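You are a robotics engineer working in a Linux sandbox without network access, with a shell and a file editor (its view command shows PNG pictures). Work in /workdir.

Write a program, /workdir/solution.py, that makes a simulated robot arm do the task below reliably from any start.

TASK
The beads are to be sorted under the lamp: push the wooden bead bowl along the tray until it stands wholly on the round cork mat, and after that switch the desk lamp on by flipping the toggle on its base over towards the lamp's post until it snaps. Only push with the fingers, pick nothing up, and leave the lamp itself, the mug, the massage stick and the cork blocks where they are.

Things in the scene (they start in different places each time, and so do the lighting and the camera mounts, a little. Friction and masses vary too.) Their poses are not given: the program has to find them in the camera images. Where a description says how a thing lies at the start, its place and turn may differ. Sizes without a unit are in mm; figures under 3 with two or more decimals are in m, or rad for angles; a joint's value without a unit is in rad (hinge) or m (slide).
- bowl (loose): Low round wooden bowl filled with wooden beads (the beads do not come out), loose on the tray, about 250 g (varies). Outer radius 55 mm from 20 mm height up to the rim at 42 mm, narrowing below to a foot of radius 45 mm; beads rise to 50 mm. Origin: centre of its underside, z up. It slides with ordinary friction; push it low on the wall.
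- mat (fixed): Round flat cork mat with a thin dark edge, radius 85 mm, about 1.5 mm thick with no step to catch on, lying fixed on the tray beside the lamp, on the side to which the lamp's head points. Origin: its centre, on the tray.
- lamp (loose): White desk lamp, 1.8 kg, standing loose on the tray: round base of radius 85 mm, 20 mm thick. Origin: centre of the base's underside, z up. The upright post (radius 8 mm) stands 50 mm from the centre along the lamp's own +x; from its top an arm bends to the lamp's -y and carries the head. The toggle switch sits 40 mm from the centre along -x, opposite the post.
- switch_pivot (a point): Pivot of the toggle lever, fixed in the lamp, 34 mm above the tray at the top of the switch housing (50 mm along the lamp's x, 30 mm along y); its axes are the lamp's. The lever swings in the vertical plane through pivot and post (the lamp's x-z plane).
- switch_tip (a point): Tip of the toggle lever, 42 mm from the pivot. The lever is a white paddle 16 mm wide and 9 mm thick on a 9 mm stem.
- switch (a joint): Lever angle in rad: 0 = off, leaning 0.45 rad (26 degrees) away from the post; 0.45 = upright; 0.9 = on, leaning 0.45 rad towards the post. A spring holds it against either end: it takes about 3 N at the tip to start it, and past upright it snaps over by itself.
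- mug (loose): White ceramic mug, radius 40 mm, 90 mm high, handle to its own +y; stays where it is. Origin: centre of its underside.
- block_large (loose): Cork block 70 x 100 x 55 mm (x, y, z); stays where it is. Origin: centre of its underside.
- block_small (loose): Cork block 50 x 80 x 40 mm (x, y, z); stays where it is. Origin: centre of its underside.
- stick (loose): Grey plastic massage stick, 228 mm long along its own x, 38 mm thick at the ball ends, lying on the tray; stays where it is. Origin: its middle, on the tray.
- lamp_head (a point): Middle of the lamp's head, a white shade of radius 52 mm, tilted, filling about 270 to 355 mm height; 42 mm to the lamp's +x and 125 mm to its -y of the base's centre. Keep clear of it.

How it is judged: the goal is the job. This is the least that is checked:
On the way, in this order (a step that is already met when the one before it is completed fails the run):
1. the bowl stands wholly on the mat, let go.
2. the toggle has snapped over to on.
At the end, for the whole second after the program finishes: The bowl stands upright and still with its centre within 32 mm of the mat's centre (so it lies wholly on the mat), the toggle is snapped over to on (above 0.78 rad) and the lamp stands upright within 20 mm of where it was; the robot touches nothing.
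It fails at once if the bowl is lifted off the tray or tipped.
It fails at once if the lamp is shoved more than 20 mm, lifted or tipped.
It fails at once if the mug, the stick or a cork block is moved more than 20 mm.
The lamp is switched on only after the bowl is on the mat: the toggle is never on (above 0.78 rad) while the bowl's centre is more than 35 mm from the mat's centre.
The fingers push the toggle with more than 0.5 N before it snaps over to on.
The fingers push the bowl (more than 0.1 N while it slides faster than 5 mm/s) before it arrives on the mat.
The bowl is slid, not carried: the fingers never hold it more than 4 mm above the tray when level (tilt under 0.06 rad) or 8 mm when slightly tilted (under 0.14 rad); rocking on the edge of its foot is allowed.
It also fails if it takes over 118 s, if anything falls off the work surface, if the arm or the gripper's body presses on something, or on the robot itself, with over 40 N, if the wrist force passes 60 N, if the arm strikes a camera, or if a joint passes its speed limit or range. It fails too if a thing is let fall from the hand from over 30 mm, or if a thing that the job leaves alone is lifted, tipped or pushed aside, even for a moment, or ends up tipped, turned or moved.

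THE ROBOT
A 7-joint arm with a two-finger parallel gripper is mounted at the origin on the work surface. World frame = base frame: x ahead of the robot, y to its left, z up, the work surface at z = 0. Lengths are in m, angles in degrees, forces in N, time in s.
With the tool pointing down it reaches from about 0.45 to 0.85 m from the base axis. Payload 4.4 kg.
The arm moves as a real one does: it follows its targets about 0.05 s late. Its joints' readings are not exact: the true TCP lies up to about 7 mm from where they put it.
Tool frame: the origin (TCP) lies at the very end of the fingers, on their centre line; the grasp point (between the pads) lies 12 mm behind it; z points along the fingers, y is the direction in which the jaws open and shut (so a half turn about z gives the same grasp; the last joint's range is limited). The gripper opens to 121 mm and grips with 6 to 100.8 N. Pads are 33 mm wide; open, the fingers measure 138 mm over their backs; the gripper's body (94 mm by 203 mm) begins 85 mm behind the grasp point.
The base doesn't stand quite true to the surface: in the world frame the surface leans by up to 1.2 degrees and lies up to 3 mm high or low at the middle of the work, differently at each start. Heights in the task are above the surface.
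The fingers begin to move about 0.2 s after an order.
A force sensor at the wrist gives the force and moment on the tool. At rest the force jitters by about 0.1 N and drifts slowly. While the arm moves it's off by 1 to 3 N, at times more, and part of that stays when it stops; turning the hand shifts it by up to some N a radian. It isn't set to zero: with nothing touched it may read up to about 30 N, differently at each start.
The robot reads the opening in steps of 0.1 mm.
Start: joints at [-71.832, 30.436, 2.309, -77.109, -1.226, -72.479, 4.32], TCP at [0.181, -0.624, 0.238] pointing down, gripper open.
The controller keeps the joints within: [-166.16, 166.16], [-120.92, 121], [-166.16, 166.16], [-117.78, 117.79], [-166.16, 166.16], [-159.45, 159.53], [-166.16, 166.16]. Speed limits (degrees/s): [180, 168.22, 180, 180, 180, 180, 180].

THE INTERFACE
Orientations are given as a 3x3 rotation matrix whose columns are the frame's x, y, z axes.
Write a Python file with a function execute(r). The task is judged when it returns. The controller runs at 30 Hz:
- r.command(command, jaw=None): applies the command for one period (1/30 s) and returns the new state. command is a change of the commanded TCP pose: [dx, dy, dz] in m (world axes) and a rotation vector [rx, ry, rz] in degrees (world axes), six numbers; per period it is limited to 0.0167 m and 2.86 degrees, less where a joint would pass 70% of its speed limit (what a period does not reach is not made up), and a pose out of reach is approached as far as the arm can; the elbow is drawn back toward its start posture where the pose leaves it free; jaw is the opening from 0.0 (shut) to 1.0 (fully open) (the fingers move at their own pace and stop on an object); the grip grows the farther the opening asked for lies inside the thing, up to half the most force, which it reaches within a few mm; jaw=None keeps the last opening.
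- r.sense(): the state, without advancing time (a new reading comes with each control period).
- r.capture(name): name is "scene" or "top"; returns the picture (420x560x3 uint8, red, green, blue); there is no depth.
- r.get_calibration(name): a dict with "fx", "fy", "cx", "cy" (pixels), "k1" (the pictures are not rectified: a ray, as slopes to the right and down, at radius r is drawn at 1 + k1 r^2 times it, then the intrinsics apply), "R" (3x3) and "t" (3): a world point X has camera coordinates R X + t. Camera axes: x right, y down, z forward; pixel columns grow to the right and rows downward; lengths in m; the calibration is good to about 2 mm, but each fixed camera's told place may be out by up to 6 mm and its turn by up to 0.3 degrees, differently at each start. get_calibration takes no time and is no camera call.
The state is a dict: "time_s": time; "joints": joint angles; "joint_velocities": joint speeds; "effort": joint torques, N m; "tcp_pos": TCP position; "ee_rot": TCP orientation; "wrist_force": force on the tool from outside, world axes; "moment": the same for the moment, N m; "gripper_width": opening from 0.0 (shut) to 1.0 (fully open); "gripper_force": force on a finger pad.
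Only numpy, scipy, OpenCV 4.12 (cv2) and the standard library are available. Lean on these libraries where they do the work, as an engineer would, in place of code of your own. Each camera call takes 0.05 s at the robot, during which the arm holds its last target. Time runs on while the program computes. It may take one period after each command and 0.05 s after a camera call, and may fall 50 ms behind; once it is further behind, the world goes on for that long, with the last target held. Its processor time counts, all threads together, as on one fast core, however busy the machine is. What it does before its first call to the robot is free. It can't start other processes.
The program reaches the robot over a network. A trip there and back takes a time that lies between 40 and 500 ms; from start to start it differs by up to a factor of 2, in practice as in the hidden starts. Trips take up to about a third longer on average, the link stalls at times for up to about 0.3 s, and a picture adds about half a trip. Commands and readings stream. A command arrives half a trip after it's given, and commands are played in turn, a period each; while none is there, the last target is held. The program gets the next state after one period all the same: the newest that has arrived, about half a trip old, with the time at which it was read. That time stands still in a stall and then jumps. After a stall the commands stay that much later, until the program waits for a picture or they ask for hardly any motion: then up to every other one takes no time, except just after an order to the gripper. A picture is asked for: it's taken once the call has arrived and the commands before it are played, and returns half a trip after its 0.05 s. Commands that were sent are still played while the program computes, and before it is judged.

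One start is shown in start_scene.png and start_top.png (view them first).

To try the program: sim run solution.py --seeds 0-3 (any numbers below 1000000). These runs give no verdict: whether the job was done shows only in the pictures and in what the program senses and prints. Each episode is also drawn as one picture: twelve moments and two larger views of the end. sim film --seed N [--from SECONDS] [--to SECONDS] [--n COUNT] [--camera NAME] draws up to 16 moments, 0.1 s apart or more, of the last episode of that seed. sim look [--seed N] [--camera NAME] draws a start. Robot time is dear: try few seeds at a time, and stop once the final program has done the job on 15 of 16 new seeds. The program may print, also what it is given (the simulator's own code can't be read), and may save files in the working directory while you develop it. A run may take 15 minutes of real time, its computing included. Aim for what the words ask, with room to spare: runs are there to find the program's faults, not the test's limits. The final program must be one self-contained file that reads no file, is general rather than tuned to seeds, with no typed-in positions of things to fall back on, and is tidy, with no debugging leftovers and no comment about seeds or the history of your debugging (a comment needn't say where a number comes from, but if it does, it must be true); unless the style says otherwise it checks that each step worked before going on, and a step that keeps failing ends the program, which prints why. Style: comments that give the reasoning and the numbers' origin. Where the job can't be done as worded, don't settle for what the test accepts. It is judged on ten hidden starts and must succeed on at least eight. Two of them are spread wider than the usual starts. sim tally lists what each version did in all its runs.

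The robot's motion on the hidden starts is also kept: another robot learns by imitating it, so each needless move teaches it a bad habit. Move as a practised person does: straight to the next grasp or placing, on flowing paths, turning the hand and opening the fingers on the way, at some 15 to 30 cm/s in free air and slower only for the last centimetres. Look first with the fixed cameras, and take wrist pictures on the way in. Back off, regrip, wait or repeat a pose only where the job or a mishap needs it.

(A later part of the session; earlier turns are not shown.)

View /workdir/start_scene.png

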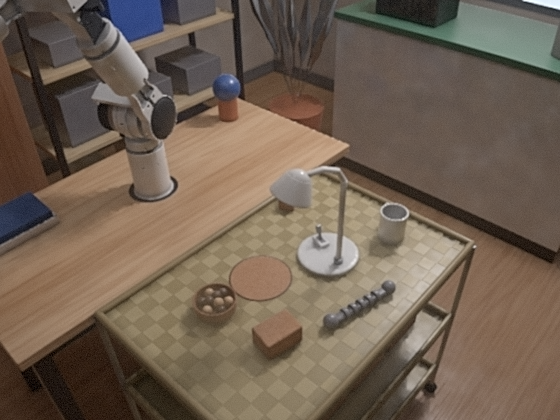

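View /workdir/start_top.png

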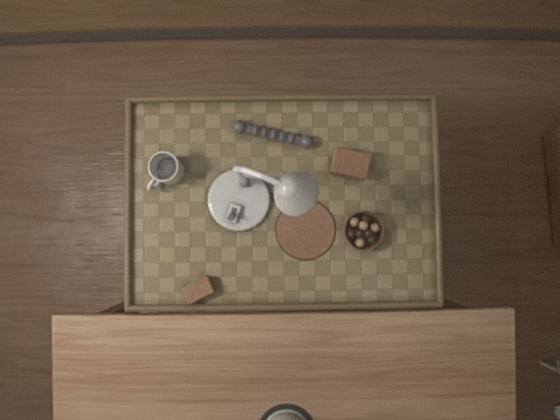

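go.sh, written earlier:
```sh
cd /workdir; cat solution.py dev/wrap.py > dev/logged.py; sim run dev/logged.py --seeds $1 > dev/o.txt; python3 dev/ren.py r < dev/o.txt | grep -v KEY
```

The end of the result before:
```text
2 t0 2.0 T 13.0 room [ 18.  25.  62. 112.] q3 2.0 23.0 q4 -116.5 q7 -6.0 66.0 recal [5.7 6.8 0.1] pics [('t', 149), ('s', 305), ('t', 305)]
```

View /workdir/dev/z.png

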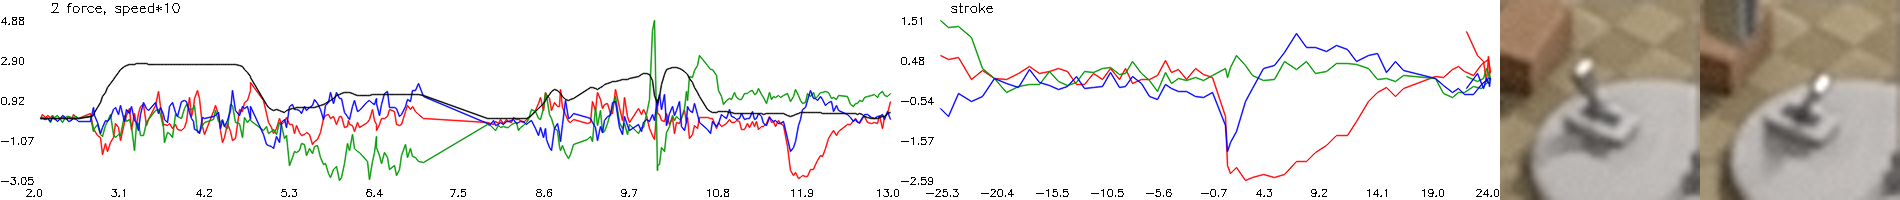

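```bash
cd /workdir; cat > dev/v6.py <<'E'
from tp import *
import solution as S
from kin2 import fk,jac
from scipy.spatial.transform import Rotation as Ro
d=pickle.load(open(f'/workdir/dev/data/r2.pkl','rb'))
L=[l[2] for l in d['log']]
class R:
    def __init__(s,l): s.l=l
    def sense(s): return s.l
for i in range(140,len(L),5):
    l=L[i];st=S.Arm(R(l),S.Scene()).state;c,x=S.posture(st)
    print(i,round(l['time_s'],2),l['joints'].round(1),st.round(3),np.degrees(x).round(1))
# controller model: pseudo-inverse plus pull on joint 3
q0=np.radians(L[0]['joints'])
for k in (.3,.5,.7,1,1.5):
  for W in (np.ones(7),):
    q=q0.copy();o=[]
    for c,_,_ in d['log']:
        J=jac(q);Ji=np.linalg.pinv(J);z=np.zeros(7);z[2]=k*(q0[2]-q[2])/30
        q=q+Ji@np.r_[c[:3],np.radians(c[3:])]+(np.eye(7)-Ji@J)@z;o.append(q)
    print(k,np.degrees(o)[::25,2].round(1))
print('  ',np.array([l['joints'][2] for l in L])[18::25].round(1))
E
python3 dev/v6.py
```

```text
140 6.65 [-29.7  41.9   7.3 -91.5  12.  -53.2  60.3] [ 0.568 -0.204  0.022 -1.607 -0.013 -0.27   0.06 ] [0. 0. 0. 0.]
145 6.83 [-28.   41.1   7.3 -93.   12.5 -52.   61.6] [ 0.569 -0.183  0.023 -1.607 -0.013 -0.27   0.06 ] [0. 0. 0. 0.]
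150 7.83 [-22.2  39.2   7.1 -97.   14.1 -48.6  65.7] [ 0.571 -0.117  0.023 -1.607 -0.012 -0.271  0.06 ] [0. 0. 0. 0.]
155 7.99 [-22.3  39.2   7.1 -97.   14.1 -48.6  65.7] [ 0.571 -0.117  0.023 -1.607 -0.013 -0.271  0.06 ] [0. 0. 0. 0.]
160 8.16 [-22.3  39.2   7.1 -97.   14.1 -48.6  65.7] [ 0.571 -0.117  0.023 -1.608 -0.013 -0.271  0.06 ] [0. 0. 0. 0.]
165 8.32 [-22.3  39.2   7.1 -97.   14.1 -48.6  65.7] [ 0.571 -0.117  0.023 -1.607 -0.013 -0.271  0.06 ] [0. 0. 0. 0.]
170 8.51 [-23.7  38.9   7.7 -97.2  14.6 -48.5  63.1] [ 0.571 -0.124  0.026 -1.584 -0.026 -0.279  0.06 ] [0. 0. 0. 0.]
175 8.62 [-26.3  38.2   9.  -97.7  15.2 -48.4  58.6] [ 0.569 -0.133  0.032 -1.539 -0.048 -0.294  0.06 ] [0. 0. 0. 0.]
180 8.72 [-29.5  37.1  10.7 -98.7  15.8 -48.2  52.6] [ 0.564 -0.144  0.04  -1.473 -0.074 -0.311  0.06 ] [0. 0. 0. 0.]
185 8.86 [ -33.2   35.6   13.2 -100.7   16.5  -47.7   43.7] [ 0.555 -0.149  0.049 -1.351 -0.098 -0.333  0.06 ] [0. 0. 0. 0.]
190 9.14 [ -36.5   32.5   18.  -105.9   16.5  -46.2   26.6] [ 0.531 -0.124  0.059 -1.037 -0.1   -0.36   0.06 ] [0. 0. 0. 0.]
195 9.3 [ -36.5   31.    19.8 -108.6   15.9  -45.4   19.1] [ 0.517 -0.104  0.061 -0.868 -0.084 -0.364  0.05 ] [0. 0. 0. 0.]
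200 9.49 [ -35.1   29.2   21.7 -111.7   14.8  -44.5   10.9] [ 0.501 -0.074  0.063 -0.654 -0.054 -0.359  0.019] [0. 0. 0. 0.]
205 9.62 [ -33.2   28.2   22.4 -113.4   13.9  -44.     6.2] [ 0.491 -0.052  0.064 -0.514 -0.03  -0.352  0.007] [0. 0. 0. 0.]
210 9.84 [ -27.5   26.6   22.5 -115.6   12.4  -43.7   -1.1] [ 0.474 -0.008  0.065 -0.264  0.021 -0.326  0.006] [0. 0. 0. 0.]
215 9.98 [ -23.8   26.1   21.8 -116.2   11.8  -43.7   -3.6] [ 0.468  0.014  0.066 -0.158  0.043 -0.31   0.006] [0.2 0.  0.  0. ]
220 10.13 [ -18.    25.7   20.4 -116.5   10.3  -43.8   -5.8] [ 0.46   0.042  0.066 -0.019  0.075 -0.275  0.006] [0.8 0.  0.  0. ]
225 10.29 [ -10.1   25.5   19.3 -116.5    7.1  -44.    -4.3] [ 0.452  0.081  0.065  0.117  0.107 -0.216  0.006] [1. 0. 0. 0.]
230 10.43 [  -2.6   25.7   17.6 -115.9    3.3  -43.8    1.7] [ 0.45   0.11   0.063  0.165  0.113 -0.149  0.006] [0.8 0.  0.  0. ]
235 10.66 [   8.5   26.7   11.7 -115.1   -1.6  -42.    14.7] [ 0.457  0.13   0.057  0.099  0.079 -0.05   0.006] [1.2 0.  0.  0. ]
240 10.83 [  10.    27.    10.2 -114.8   -1.7  -41.4   15.8] [ 0.462  0.13   0.056  0.083  0.066 -0.041  0.006] [1.3 0.  0.  0. ]
245 11.0 [  10.4   27.2    9.3 -114.5   -1.4  -41.    15.3] [ 0.467  0.129  0.056  0.079  0.056 -0.043  0.006] [1.1 0.  0.  0. ]
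250 11.17 [  11.1   27.3    8.5 -114.2   -1.   -40.6   14.9] [ 0.471  0.13   0.056  0.08   0.048 -0.043  0.006] [1. 0. 0. 0.]
255 11.32 [  11.7   27.5    7.8 -113.9   -0.7  -40.2   14.6] [ 0.474  0.131  0.056  0.081  0.04  -0.044  0.006] [0.9 0.  0.  0. ]
260 11.47 [  12.2   27.5    7.2 -113.6   -0.4  -40.    14.2] [ 0.477  0.131  0.057  0.082  0.033 -0.045  0.006] [0.8 0.  0.  0. ]
265 11.66 [  12.7   27.5    6.4 -113.3   -0.1  -39.8   13.8] [ 0.481  0.132  0.058  0.082  0.024 -0.046  0.006] [0.6 0.  0.  0. ]
270 11.82 [  13.1   27.5    5.8 -113.     0.2  -39.7   13.5] [ 0.484  0.132  0.06   0.082  0.019 -0.046  0.006] [0.5 0.  0.  0. ]
275 11.98 [  13.6   27.5    5.2 -112.7    0.5  -39.5   13.2] [ 0.489  0.133  0.061  0.082  0.008 -0.047  0.006] [0.3 0.  0.  0. ]
280 12.07 [  13.8   27.6    4.9 -112.5    0.6  -39.3   13. ] [ 0.491  0.133  0.062  0.082  0.003 -0.048  0.006] [0.2 0.  0.  0. ]
285 12.25 [  14.2   27.7    4.3 -112.2    0.9  -38.9   12.7] [ 0.496  0.133  0.063  0.082 -0.007 -0.049  0.006] [0.1 0.  0.  0. ]
290 12.5 [  14.7   27.9    3.6 -111.9    1.2  -38.3   12.3] [ 0.502  0.134  0.063  0.082 -0.019 -0.05   0.006] [0. 0. 0. 0.]
295 12.65 [  15.    28.     3.2 -111.7    1.4  -38.    12.1] [ 0.505  0.134  0.063  0.082 -0.026 -0.051  0.006] [0. 0. 0. 0.]
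300 12.84 [  15.4   28.1    2.7 -111.6    1.7  -38.    11.7] [ 0.505  0.134  0.063  0.082 -0.027 -0.051  0.006] [0. 0. 0. 0.]
0.3 [ 2.3  2.7  4.9  6.5  5.6  5.   4.8 16.1 26.2 19.3 17.2 15.3 15.6]
0.5 [ 2.3  2.6  4.8  6.1  5.1  4.4  4.1 15.  23.8 16.  13.5 11.4 11.2]
0.7 [ 2.3  2.6  4.7  5.8  4.7  3.9  3.6 14.2 22.  13.4 10.7  8.6  8.4]
1 [ 2.3  2.6  4.6  5.4  4.1  3.3  3.1 13.2 19.7 10.4  7.8  6.   5.8]
1.5 [ 2.3  2.6  4.4  4.9  3.5  2.8  2.6 12.2 16.9  7.   4.9  3.6  3.8]
   [ 2.3  2.5  5.2  7.5  7.6  7.3  7.3 19.1 21.   9.7  6.1  3.3]
```

```bash
cd /workdir; PYTHONPATH=dev python3 - <<'E'
from ed import Ed
e=Ed('solution.py')
e.rep("    return centres, np.maximum(strain, 0)\n","    return centres, strain\n")
e.rep('''    """Room between each sphere and the things or the tray's floor, and the joints' strain."""
    centres, strain = posture(states)
''','''    """Along paths: each sphere's room to the things and the tray, and the joints' strain."""
    centres, strain = posture(states)
    # A quarter turn of the hand to the left was measured to take joint 3 along by 20 degrees,
    # which costs joint 4 about 4 degrees.
    strain[..., 0] += 0.04 * np.maximum(states[..., YAW] - states[..., :1, YAW], 0)
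''')
e.rep("    return room - RADII, strain\n","    return room - RADII, np.maximum(strain, 0)\n")
e.rep('''5 degrees of the joints' reserve''','''4 degrees of the joints' reserve''');e.rep("strain.max() < np.radians(5)","strain.max() < np.radians(4)")
e.rep("bend - np.radians(111), ","bend - np.radians(111), ")
E
OPENBLAS_NUM_THREADS=1 python3 dev/tplan.py solution 71 29 46 81 59 76 58 0 1 2 3 6 7 10 14 17 19 24 36 39 41 53 69 | sed 's/.* str/str/'
```

View /workdir/dev/z.png

```text
str [20 30 79 138|0] [0, 3, 5] w1 [17 86 293 324|0] w2 [18 21 33 81|4] z0.11 [0.07 0.03 0.03 0.39]
str [20 26 62 121|0] [-2, 10, 5] w1 [17 64 115 97|0] w2 [20 19 32 82|2] z0.10 [0.02 0.1  0.04 0.55]
str [20 26 57 116|0] [-5, 11, 3] w1 [17 64 171 128|0] w2 [20 20 32 81|3] z0.11 [0.02 0.11 0.03 0.6 ]
str [21 28 62 115|0] [0, 12, 10] w1 [17 86 148 171|0] w2 [20 20 36 90|4] z0.19 [0.12 0.06 0.04 0.41]
str [19 36 97 153|0] [0, -5, 0] w1 [17 86 310 341|0] w2 [16 23 76 127|4] z0.07 [0.02 0.01 0.04 0.25]
str [20 26 62 117|0] [0, 10, 9] w1 [17 86 253 215|0] w2 [20 23 71 129|1] z0.17 [0.08 0.05 0.04 0.45]
str [19 36 100 159|0] [0, -5, 0] w1 [17 82 308 310|0] w2 [21 23 62 112|0] z0.11 [0.02 0.01 0.04 0.46]
str [20 26 84 136|0] [0, 1, -2] w1 [17 86 292 309|0] w2 [17 23 54 104|4] z0.07 [0.11 0.04 0.04 0.25]
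str [15 26 81 127|0] [1, -1, 0] w1 [17 86 316 340|0] w2 [15 24 70 118|5] z0.07 [0.02 0.04 0.04 0.36]
str [18 26 83 135|0] [-1, 4, -2] w1 [17 86 302 312|0] w2 [16 23 38 86|3] z0.07 [0.03 0.04 0.04 0.37]
str [22 22 35 80|0] [-17, 14, -9] w1 [17 86 316 347|0] w2 [18 23 35 80|4] z0.14 [0.2  0.08 0.05 0.31]
str [20 29 78 137|0] [0, 3, 4] w1 [17 86 316 340|0] w2 [17 18 29 79|5] z0.09 [0.1  0.05 0.04 0.37]
str [20 34 89 149|0] [0, -1, 3] w1 [16 83 296 326|0] w2 [21 23 58 107|2] z0.11 [0.16 0.06 0.04 0.58]
str [19 36 98 157|0] [0, -5, 0] w1 [15 85 291 341|0] w2 [15 23 105 159|0] z0.06 [0.05 0.02 0.05 0.34]
str [20 32 86 145|0] [0, 0, 2] w1 [15 86 235 110|0] w2 [19 22 50 102|5] z0.11 [0.12 0.04 0.13 0.32]
str [20 26 83 137|0] [0, 1, -1] w1 [17 86 217 267|0] w2 [17 22 38 88|5] z0.07 [0.02 0.04 0.04 0.36]
str [20 30 87 145|0] [0, -1, 1] w1 [17 86 297 309|0] w2 [17 24 46 96|3] z0.07 [0.09 0.06 0.04 0.2 ]
str [20 33 71 125|0] [0, 8, 10] w1 [16 76 265 160|0] w2 [20 22 84 135|1] z0.18 [0.11 0.04 0.04 0.66]
str [20 31 80 139|0] [0, 2, 5] w1 [15 24 100 69|0] w2 [20 20 33 80|2] z0.12 [0.23 0.08 0.27 0.35]
str [20 25 73 131|0] [0, 6, 4] w1 [17 86 316 327|0] w2 [16 20 31 79|4] z0.08 [0.12 0.04 0.04 0.38]
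str [19 32 90 140|0] [0, -3, -1] w1 [17 86 226 265|0] w2 [17 22 78 130|5] z0.07 [0.08 0.07 0.04 0.24]
str [19 36 95 148|0] [0, -5, 0] w1 [12 37 149 169|0] w2 [16 23 103 159|0] z0.07 [0.27 0.01 0.21 0.3 ]
str [20 29 87 141|0] [0, -1, -1] w1 [15 85 311 347|0] w2 [20 24 64 116|4] z0.08 [0.11 0.07 0.04 0.27]
```

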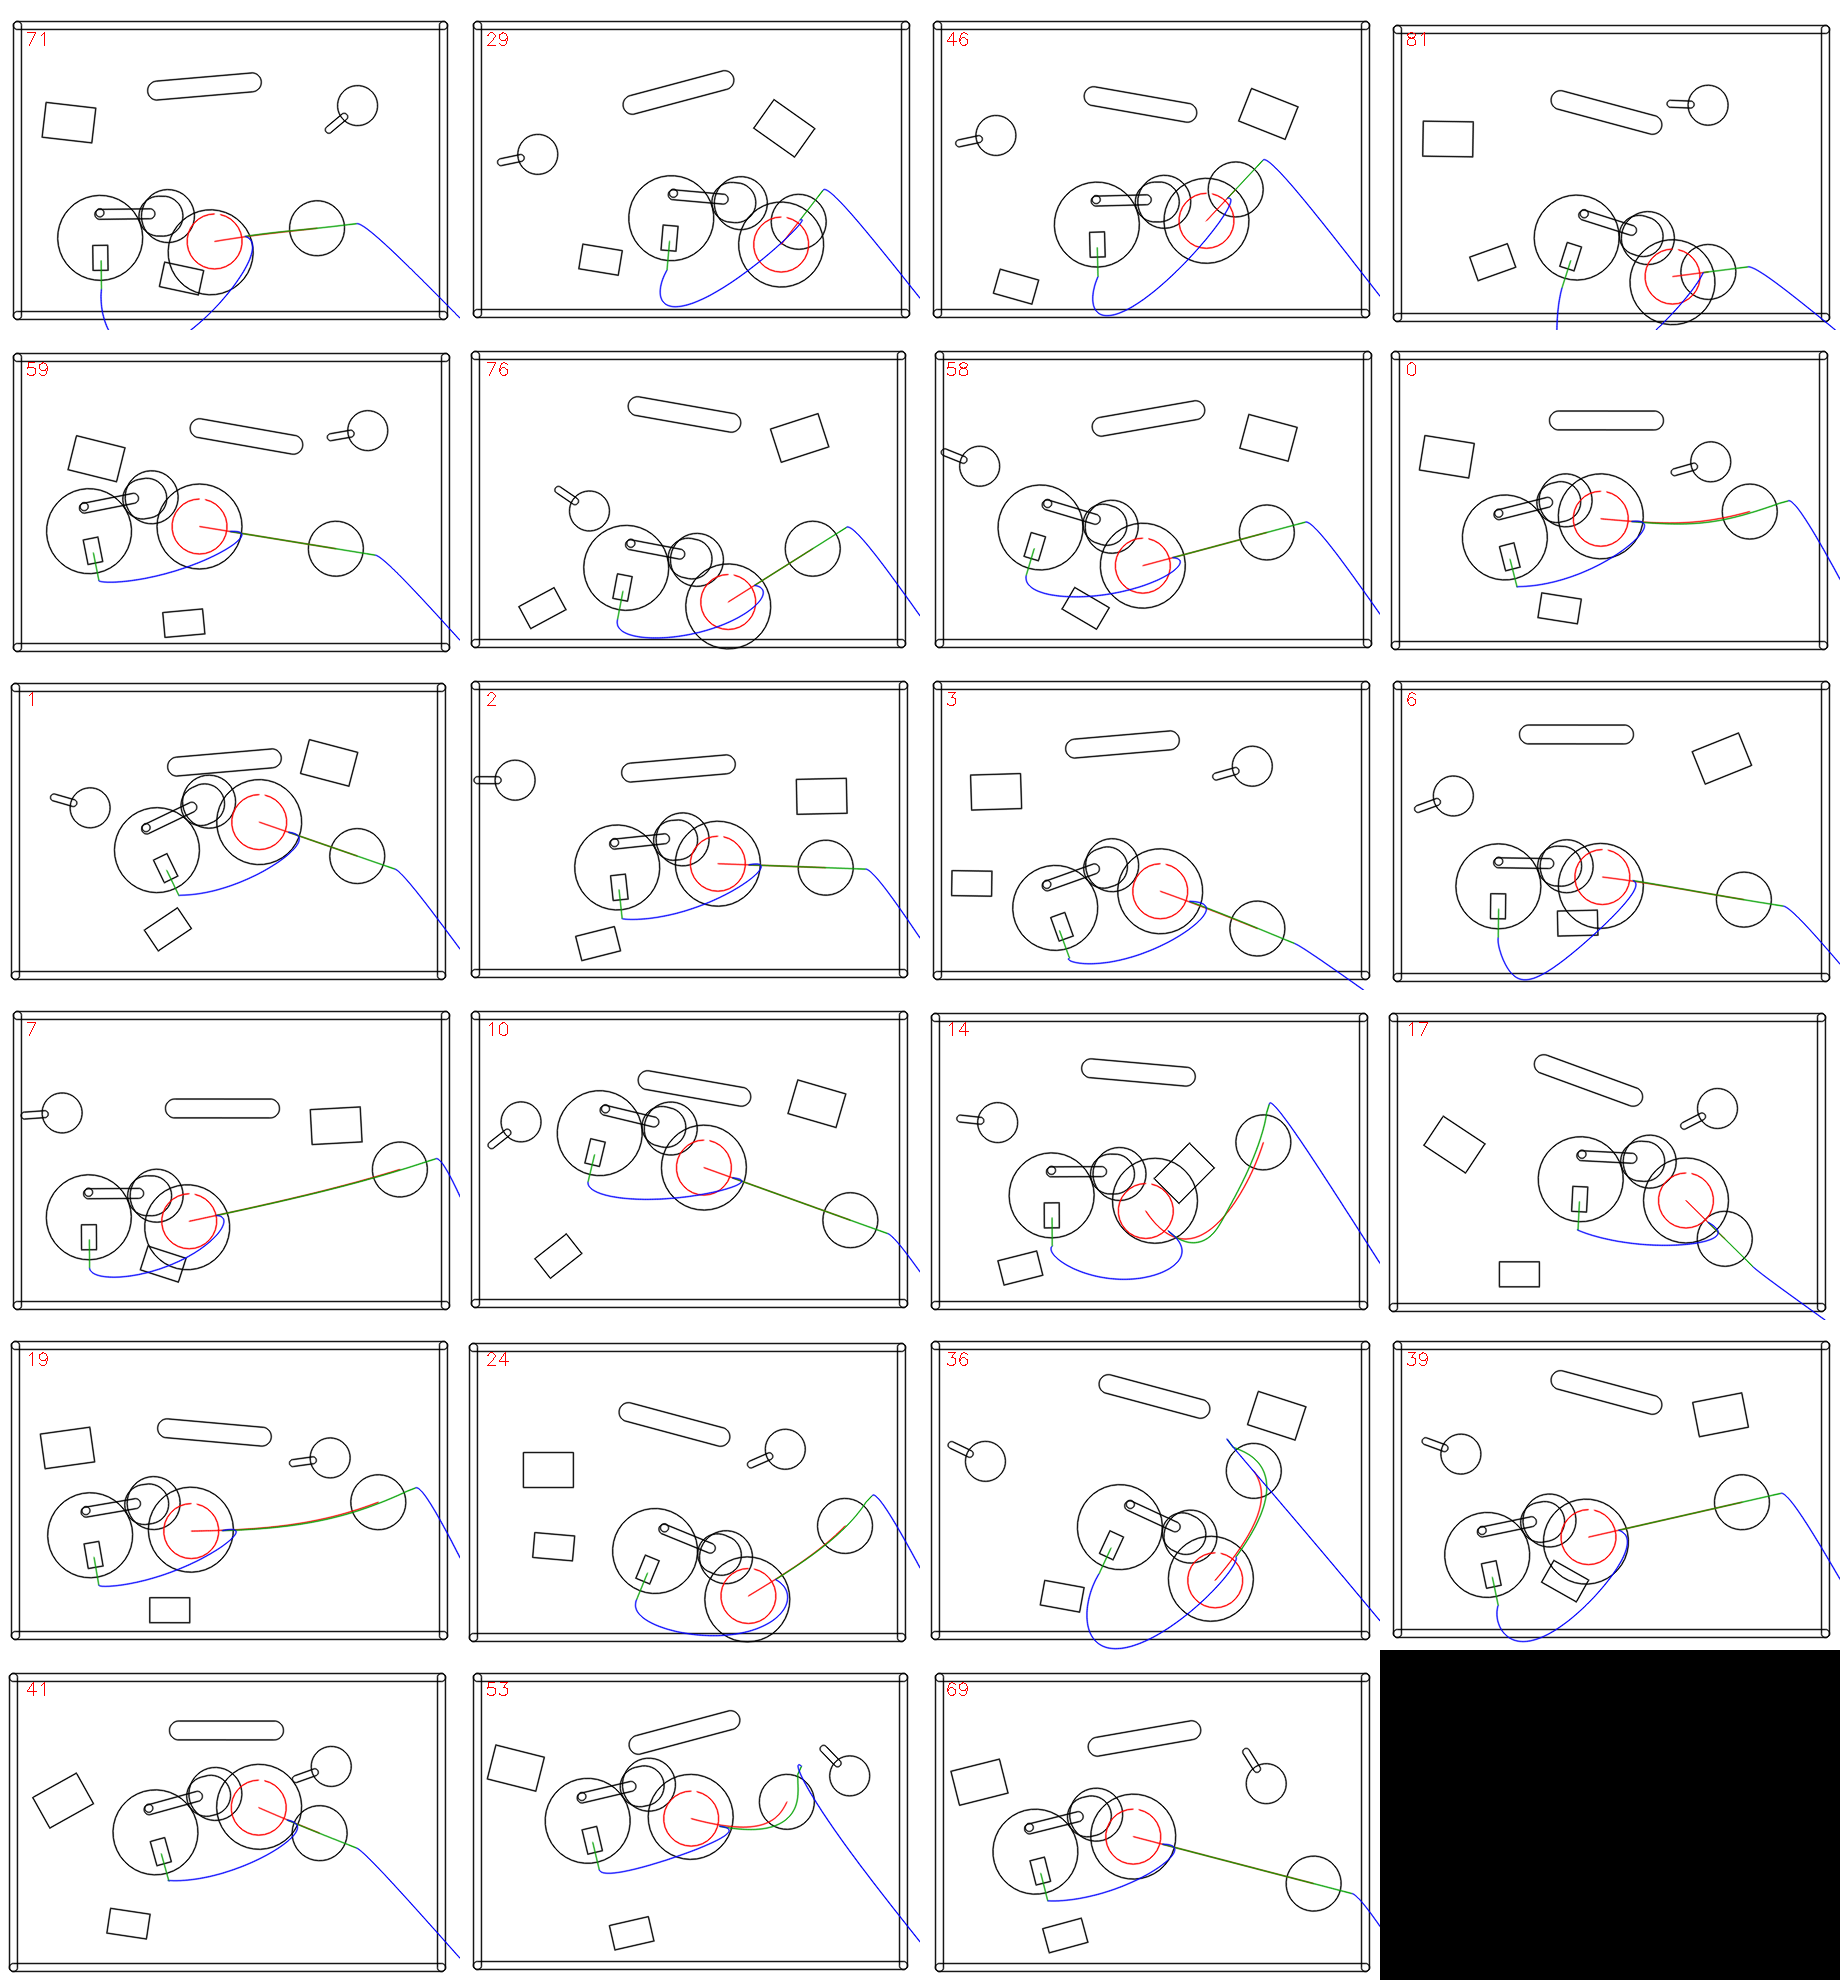

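```bash
cd /workdir; PYTHONPATH=dev python3 - <<'E'
from ed import Ed
e=Ed('solution.py')
e.span("    # A quarter turn of the hand","    room = np.minimum(solid",'''    # A quarter turn of the hand to the left was measured to take joint 3 along by 20 degrees,
    # which costs joint 4 about 4 degrees. Joint 3 returns as the hand slows down.
    turned = np.maximum(states[..., YAW] - states[..., :1, YAW], 0)
    strain[..., 0] += 0.04 * turned * ramp(np.linspace(1, 0, turned.shape[-1]), -0.1, 0.3)
''')
e.rep("bend - np.radians(111), ","bend - np.radians(112), ")
e.rep('''4 degrees of the joints' reserve''','''3 degrees of the joints' reserve''');e.rep("strain.max() < np.radians(4)","strain.max() < np.radians(3)")
e.span("    # If the direct way is shut","def seat",'''    # Start from the direct way. If that has to bend much, one that starts higher may do better.
    ways = []
    for bow in ((0, 0, 0), (-0.04, 0, 0.12), (-0.12, 0, 0.03), (0, 0, 0.30)):
        x, cost = optimise(residuals, plain + np.r_[0, 0, 0, bow, bow, np.zeros(9)],
                           np.r_[[0.05] * 12, [0.3] * 6])
        states = path(x[None], np.linspace(0, 1, 101))[0]
        # At its two ends a path is meant to be close to things; there it must only not touch.
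        if passable(states[8:-8], prisms) and clearances(states[4:], prisms)[0].min() > 0:
            ways.append((cost, bow, states))
        if ways and (any(bow) or np.abs(x - plain)[:12].max() < 0.08):
            return min(ways)[2]
    raise Stop("the hand has no free way between the things")


''')
e.rep("[0.004, 0.01, 0.01] * 2]","[0.005, 0.02, 0.02] * 2]")
E
sed -i "s/'z%.2f'%w\[:,2\].max()\]/'z%.2f len %.2f lean %.0f'%(w[:,2].max(),S.arc_length(w[:,:3])[-1],np.degrees(np.linalg.norm(w[:,4:6],axis=1).max()))]/" dev/tplan.py
OPENBLAS_NUM_THREADS=1 python3 dev/tplan.py solution 71 29 46 81 59 76 58 0 1 2 3 6 7 10 14 17 19 24 36 39 41 53 69 | sed 's/ off.* str/ str/'
```

View /workdir/dev/z.png

```text
71 str [20 31 81 140|0] [0, 3, 4] w1 [17 86 293 324|0] w2 [21 23 100 159|0] z0.16 len 0.51 lean 17 [0.09 0.04 0.04 0.74]
29 str [20 25 63 121|0] [-4, 9, 2] w1 [17 64 115 97|0] w2 [20 24 55 99|0] z0.10 len 0.41 lean 18 [0.02 0.09 0.04 0.84]
46 str [21 25 44 101|0] [-12, 10, -11] w1 [17 64 171 128|0] w2 [19 24 38 87|0] z0.10 len 0.42 lean 22 [0.01 0.03 0.03 0.61]
81 str [20 29 64 118|0] [0, 11, 9] w1 [17 86 148 171|0] w2 [20 24 71 128|0] z0.18 len 0.51 lean 19 [0.1  0.04 0.03 0.76]
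59 str [19 36 97 153|0] [0, -5, 0] w1 [17 86 310 341|0] w2 [17 22 103 152|0] z0.09 len 0.37 lean 15 [0.03 0.02 0.04 0.18]
76 str [20 26 63 119|0] [0, 9, 8] w1 [17 86 253 215|0] w2 [20 24 74 130|0] z0.17 len 0.49 lean 18 [0.05 0.03 0.03 0.47]
58 str [19 36 100 159|0] [0, -5, 0] w1 [17 82 308 310|0] w2 [21 24 86 137|0] z0.12 len 0.43 lean 18 [0.01 0.01 0.02 0.8 ]
0 str [20 26 84 136|0] [0, 0, -1] w1 [17 86 292 309|0] w2 [16 23 79 126|1] z0.08 len 0.35 lean 17 [0.07 0.03 0.02 0.14]
1 str [15 27 81 128|0] [1, -1, 0] w1 [17 86 316 340|0] w2 [15 24 87 144|1] z0.07 len 0.32 lean 15 [0.02 0.03 0.03 0.2 ]
2 str [18 26 79 135|0] [-1, 3, 0] w1 [17 86 302 312|0] w2 [16 23 65 112|1] z0.08 len 0.37 lean 18 [0.02 0.08 0.04 0.31]
3 str [21 24 35 85|0] [-15, 12, -10] w1 [17 86 316 347|0] w2 [17 23 35 85|1] z0.12 len 0.38 lean 23 [0.15 0.05 0.04 0.31]
6 str [20 29 80 139|0] [0, 3, 4] w1 [17 86 316 340|0] w2 [21 23 81 130|0] z0.13 len 0.47 lean 17 [0.09 0.05 0.04 0.66]
7 str [19 33 90 150|0] [0, -1, 2] w1 [16 83 296 326|0] w2 [21 23 81 132|0] z0.12 len 0.41 lean 18 [0.18 0.05 0.03 0.59]
10 str [19 36 98 157|0] [0, -5, 0] w1 [15 85 291 341|0] w2 [16 22 108 167|0] z0.07 len 0.37 lean 15 [0.08 0.01 0.03 0.23]
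14 str [20 32 88 146|0] [0, -1, 2] w1 [15 86 241 114|0] w2 [20 22 66 129|1] z0.15 len 0.42 lean 14 [0.15 0.05 0.12 0.45]
17 str [20 28 85 139|0] [0, 0, 0] w1 [17 86 217 267|0] w2 [18 22 80 130|1] z0.09 len 0.36 lean 15 [0.02 0.04 0.04 0.19]
19 str [19 34 92 150|0] [0, -3, 1] w1 [17 86 297 309|0] w2 [16 23 73 119|1] z0.08 len 0.37 lean 16 [0.08 0.06 0.04 0.32]
24 str [20 32 72 127|0] [0, 7, 9] w1 [16 76 265 160|0] w2 [16 22 87 140|0] z0.28 len 0.65 lean 18 [0.1  0.04 0.04 0.81]
36 str [20 33 86 145|0] [0, 1, 4] w1 [15 24 99 69|0] w2 [21 20 32 80|1] z0.12 len 0.54 lean 31 [0.31 0.03 0.22 0.6 ]
39 str [20 25 73 132|0] [0, 5, 4] w1 [17 86 316 327|0] w2 [18 23 67 116|0] z0.10 len 0.42 lean 17 [0.13 0.05 0.04 0.73]
41 str [19 35 93 143|0] [0, -4, 0] w1 [17 86 226 265|0] w2 [17 22 93 149|1] z0.07 len 0.34 lean 15 [0.09 0.06 0.04 0.21]
53 str [19 36 95 148|0] [0, -5, 0] w1 [12 37 150 172|0] w2 [15 25 102 161|0] z0.07 len 0.33 lean 16 [0.27 0.02 0.22 0.29]
69 str [20 30 89 143|0] [0, -2, -1] w1 [15 85 311 347|0] w2 [18 24 87 135|1] z0.08 len 0.34 lean 15 [0.13 0.04 0.04 0.24]
```

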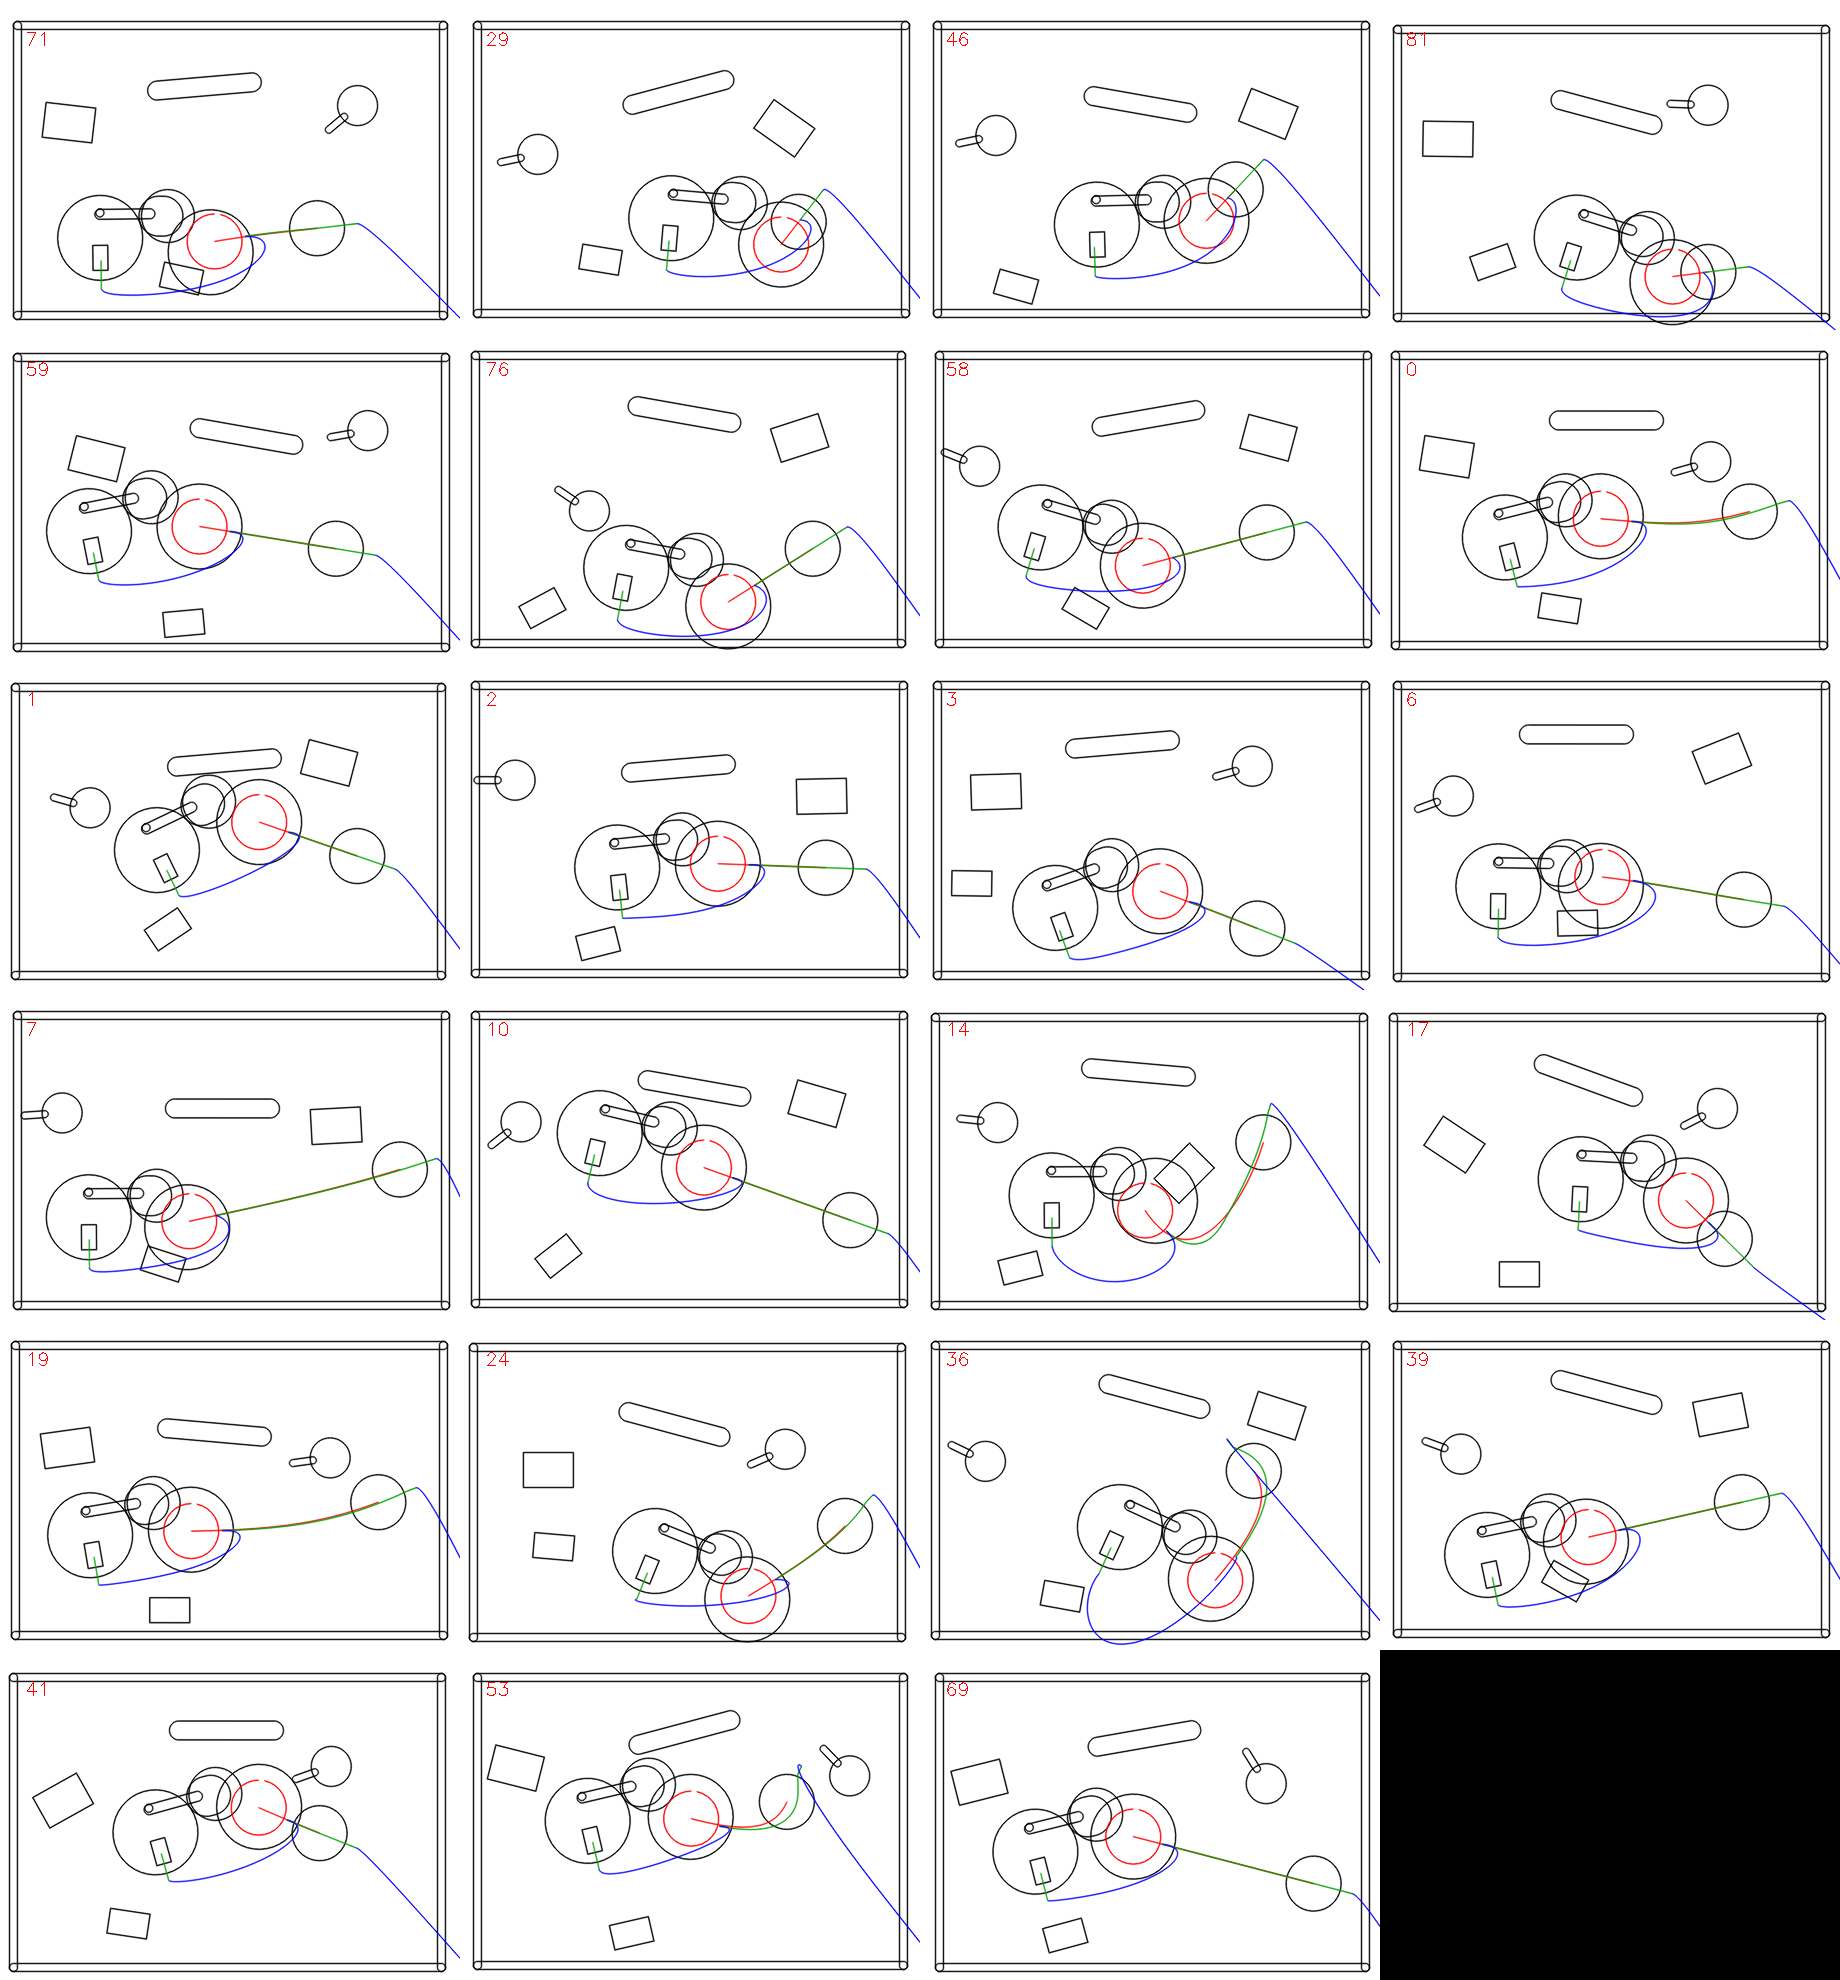

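```bash
cd /workdir; sed -i 's/(-0.3, -0.12, -0.4, -0.1), (0.3, 0.25, 0.4, 0.01)/(-0.2, -0.12, -0.4, -0.1), (0.2, 0.25, 0.4, 0.01)/' solution.py; bash dev/go.sh 3,7,14,36,71,81; python3 dev/an.py 3 7 14 36 71 81
```

View /workdir/dev/z.png

```text
seed 3: ran (15.25 s, 0.85 s of it while the program computed)
  peaks (forces smoothed over 0.04 s; joint_speed as a share of its limit): {'wrist_N': 4.11, 'joint_speed': 0.32}
  printed:
    bowl: 1 mm from the mat's centre
    toggle: touch -0.0014856217165330511 end 0.02151437828346695
seed 7: ran (18.32 s, 1.1 s of it while the program computed)
  peaks (forces smoothed over 0.04 s; joint_speed as a share of its limit): {'wrist_N': 12.62, 'joint_speed': 0.43}
  printed:
    bowl: 15 mm from the mat's centre
    toggle: touch 0.0025823695378426673 end 0.025582369537842667
seed 14: ran (16.08 s, 1.16 s of it while the program computed)
  peaks (forces smoothed over 0.04 s; joint_speed as a share of its limit): {'wrist_N': 3.35, 'joint_speed': 0.31}
  printed:
    bowl: 30 mm from the mat's centre
    stopped: the bowl cannot be pushed wholly onto the mat without moving another thing
seed 36: ran (20.79 s, 1.08 s of it while the program computed)
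  peaks (forces smoothed over 0.04 s; joint_speed as a share of its limit): {'wrist_N': 4.3, 'joint_speed': 0.36}
  printed:
    bowl: 8 mm from the mat's centre
    toggle: touch 0.004547084569147441 end 0.02754708456914744
seed 71: ran (18.98 s, 1.02 s of it while the program computed)
  peaks (forces smoothed over 0.04 s; joint_speed as a share of its limit): {'wrist_N': 5.47, 'joint_speed': 0.35}
  printed:
    bowl: 23 mm from the mat's centre
    toggle: touch 0.004008474266895337 end 0.027008474266895337
seed 81: ran (15.87 s, 0.87 s of it while the program computed)
  peaks (forces smoothed over 0.04 s; joint_speed as a share of its limit): {'wrist_N': 5.19, 'joint_speed': 0.38}
  printed:
    bowl: 11 mm from the mat's centre
    toggle: touch 0.004805047258972975 end 0.027805047258972974
seed 3 drawn, picture: /workdir/pics/film_42_3.png
seed 7 drawn, picture: /workdir/pics/film_42_7.png
seed 14 drawn, picture: /workdir/pics/film_42_14.png
seed 36 drawn, picture: /workdir/pics/film_42_36.png
seed 71 drawn, picture: /workdir/pics/film_42_71.png
seed 81 drawn, picture: /workdir/pics/film_42_81.png
6 run
3 t0 1.8 T 12.7 room [19. 22. 35. 91.] q3 -0.0 25.0 q4 -116.3 q7 -9.0 74.0 recal [ 0.8 -0.9  0. ] pics [('t', 142), ('s', 308), ('t', 308)]
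7 t0 2.2 T 15.4 room [ 14.  24.  61. 114.] q3 -0.0 22.0 q4 -114.2 q7 -5.0 64.0 recal [ 1.6 -3.4 -0. ] pics [('t', 209), ('s', 375), ('t', 375)]
14 t0 2.2 T 12.6 room [ 18.  58.  49. 112.] q3 -17.0 21.0 q4 -109.7 q7 3.0 95.0 recal [-0.3  5.1 -0. ] pics [('t', 199), ('s', 285), ('t', 285)]
36 t0 2.3 T 17.8 room [ 9. 19. 32. 49.] q3 -19.0 20.0 q4 -113.0 q7 -33.0 132.0 recal [ 4.4  1.2 -0.1] pics [('t', 218), ('s', 442), ('t', 442)]
71 t0 2.4 T 15.5 room [ 20.  24.  82. 139.] q3 -1.0 20.0 q4 -115.3 q7 4.0 60.0 recal [4.6 2.6 0. ] pics [('t', 141), ('t', 164), ('s', 341), ('t', 341)]
81 t0 2.2 T 12.4 room [ 21.  23.  61. 102.] q3 1.0 16.0 q4 -115.4 q7 -12.0 46.0 recal [-0.   0.4 -0. ] pics [('t', 110), ('s', 285), ('t', 285)]
```

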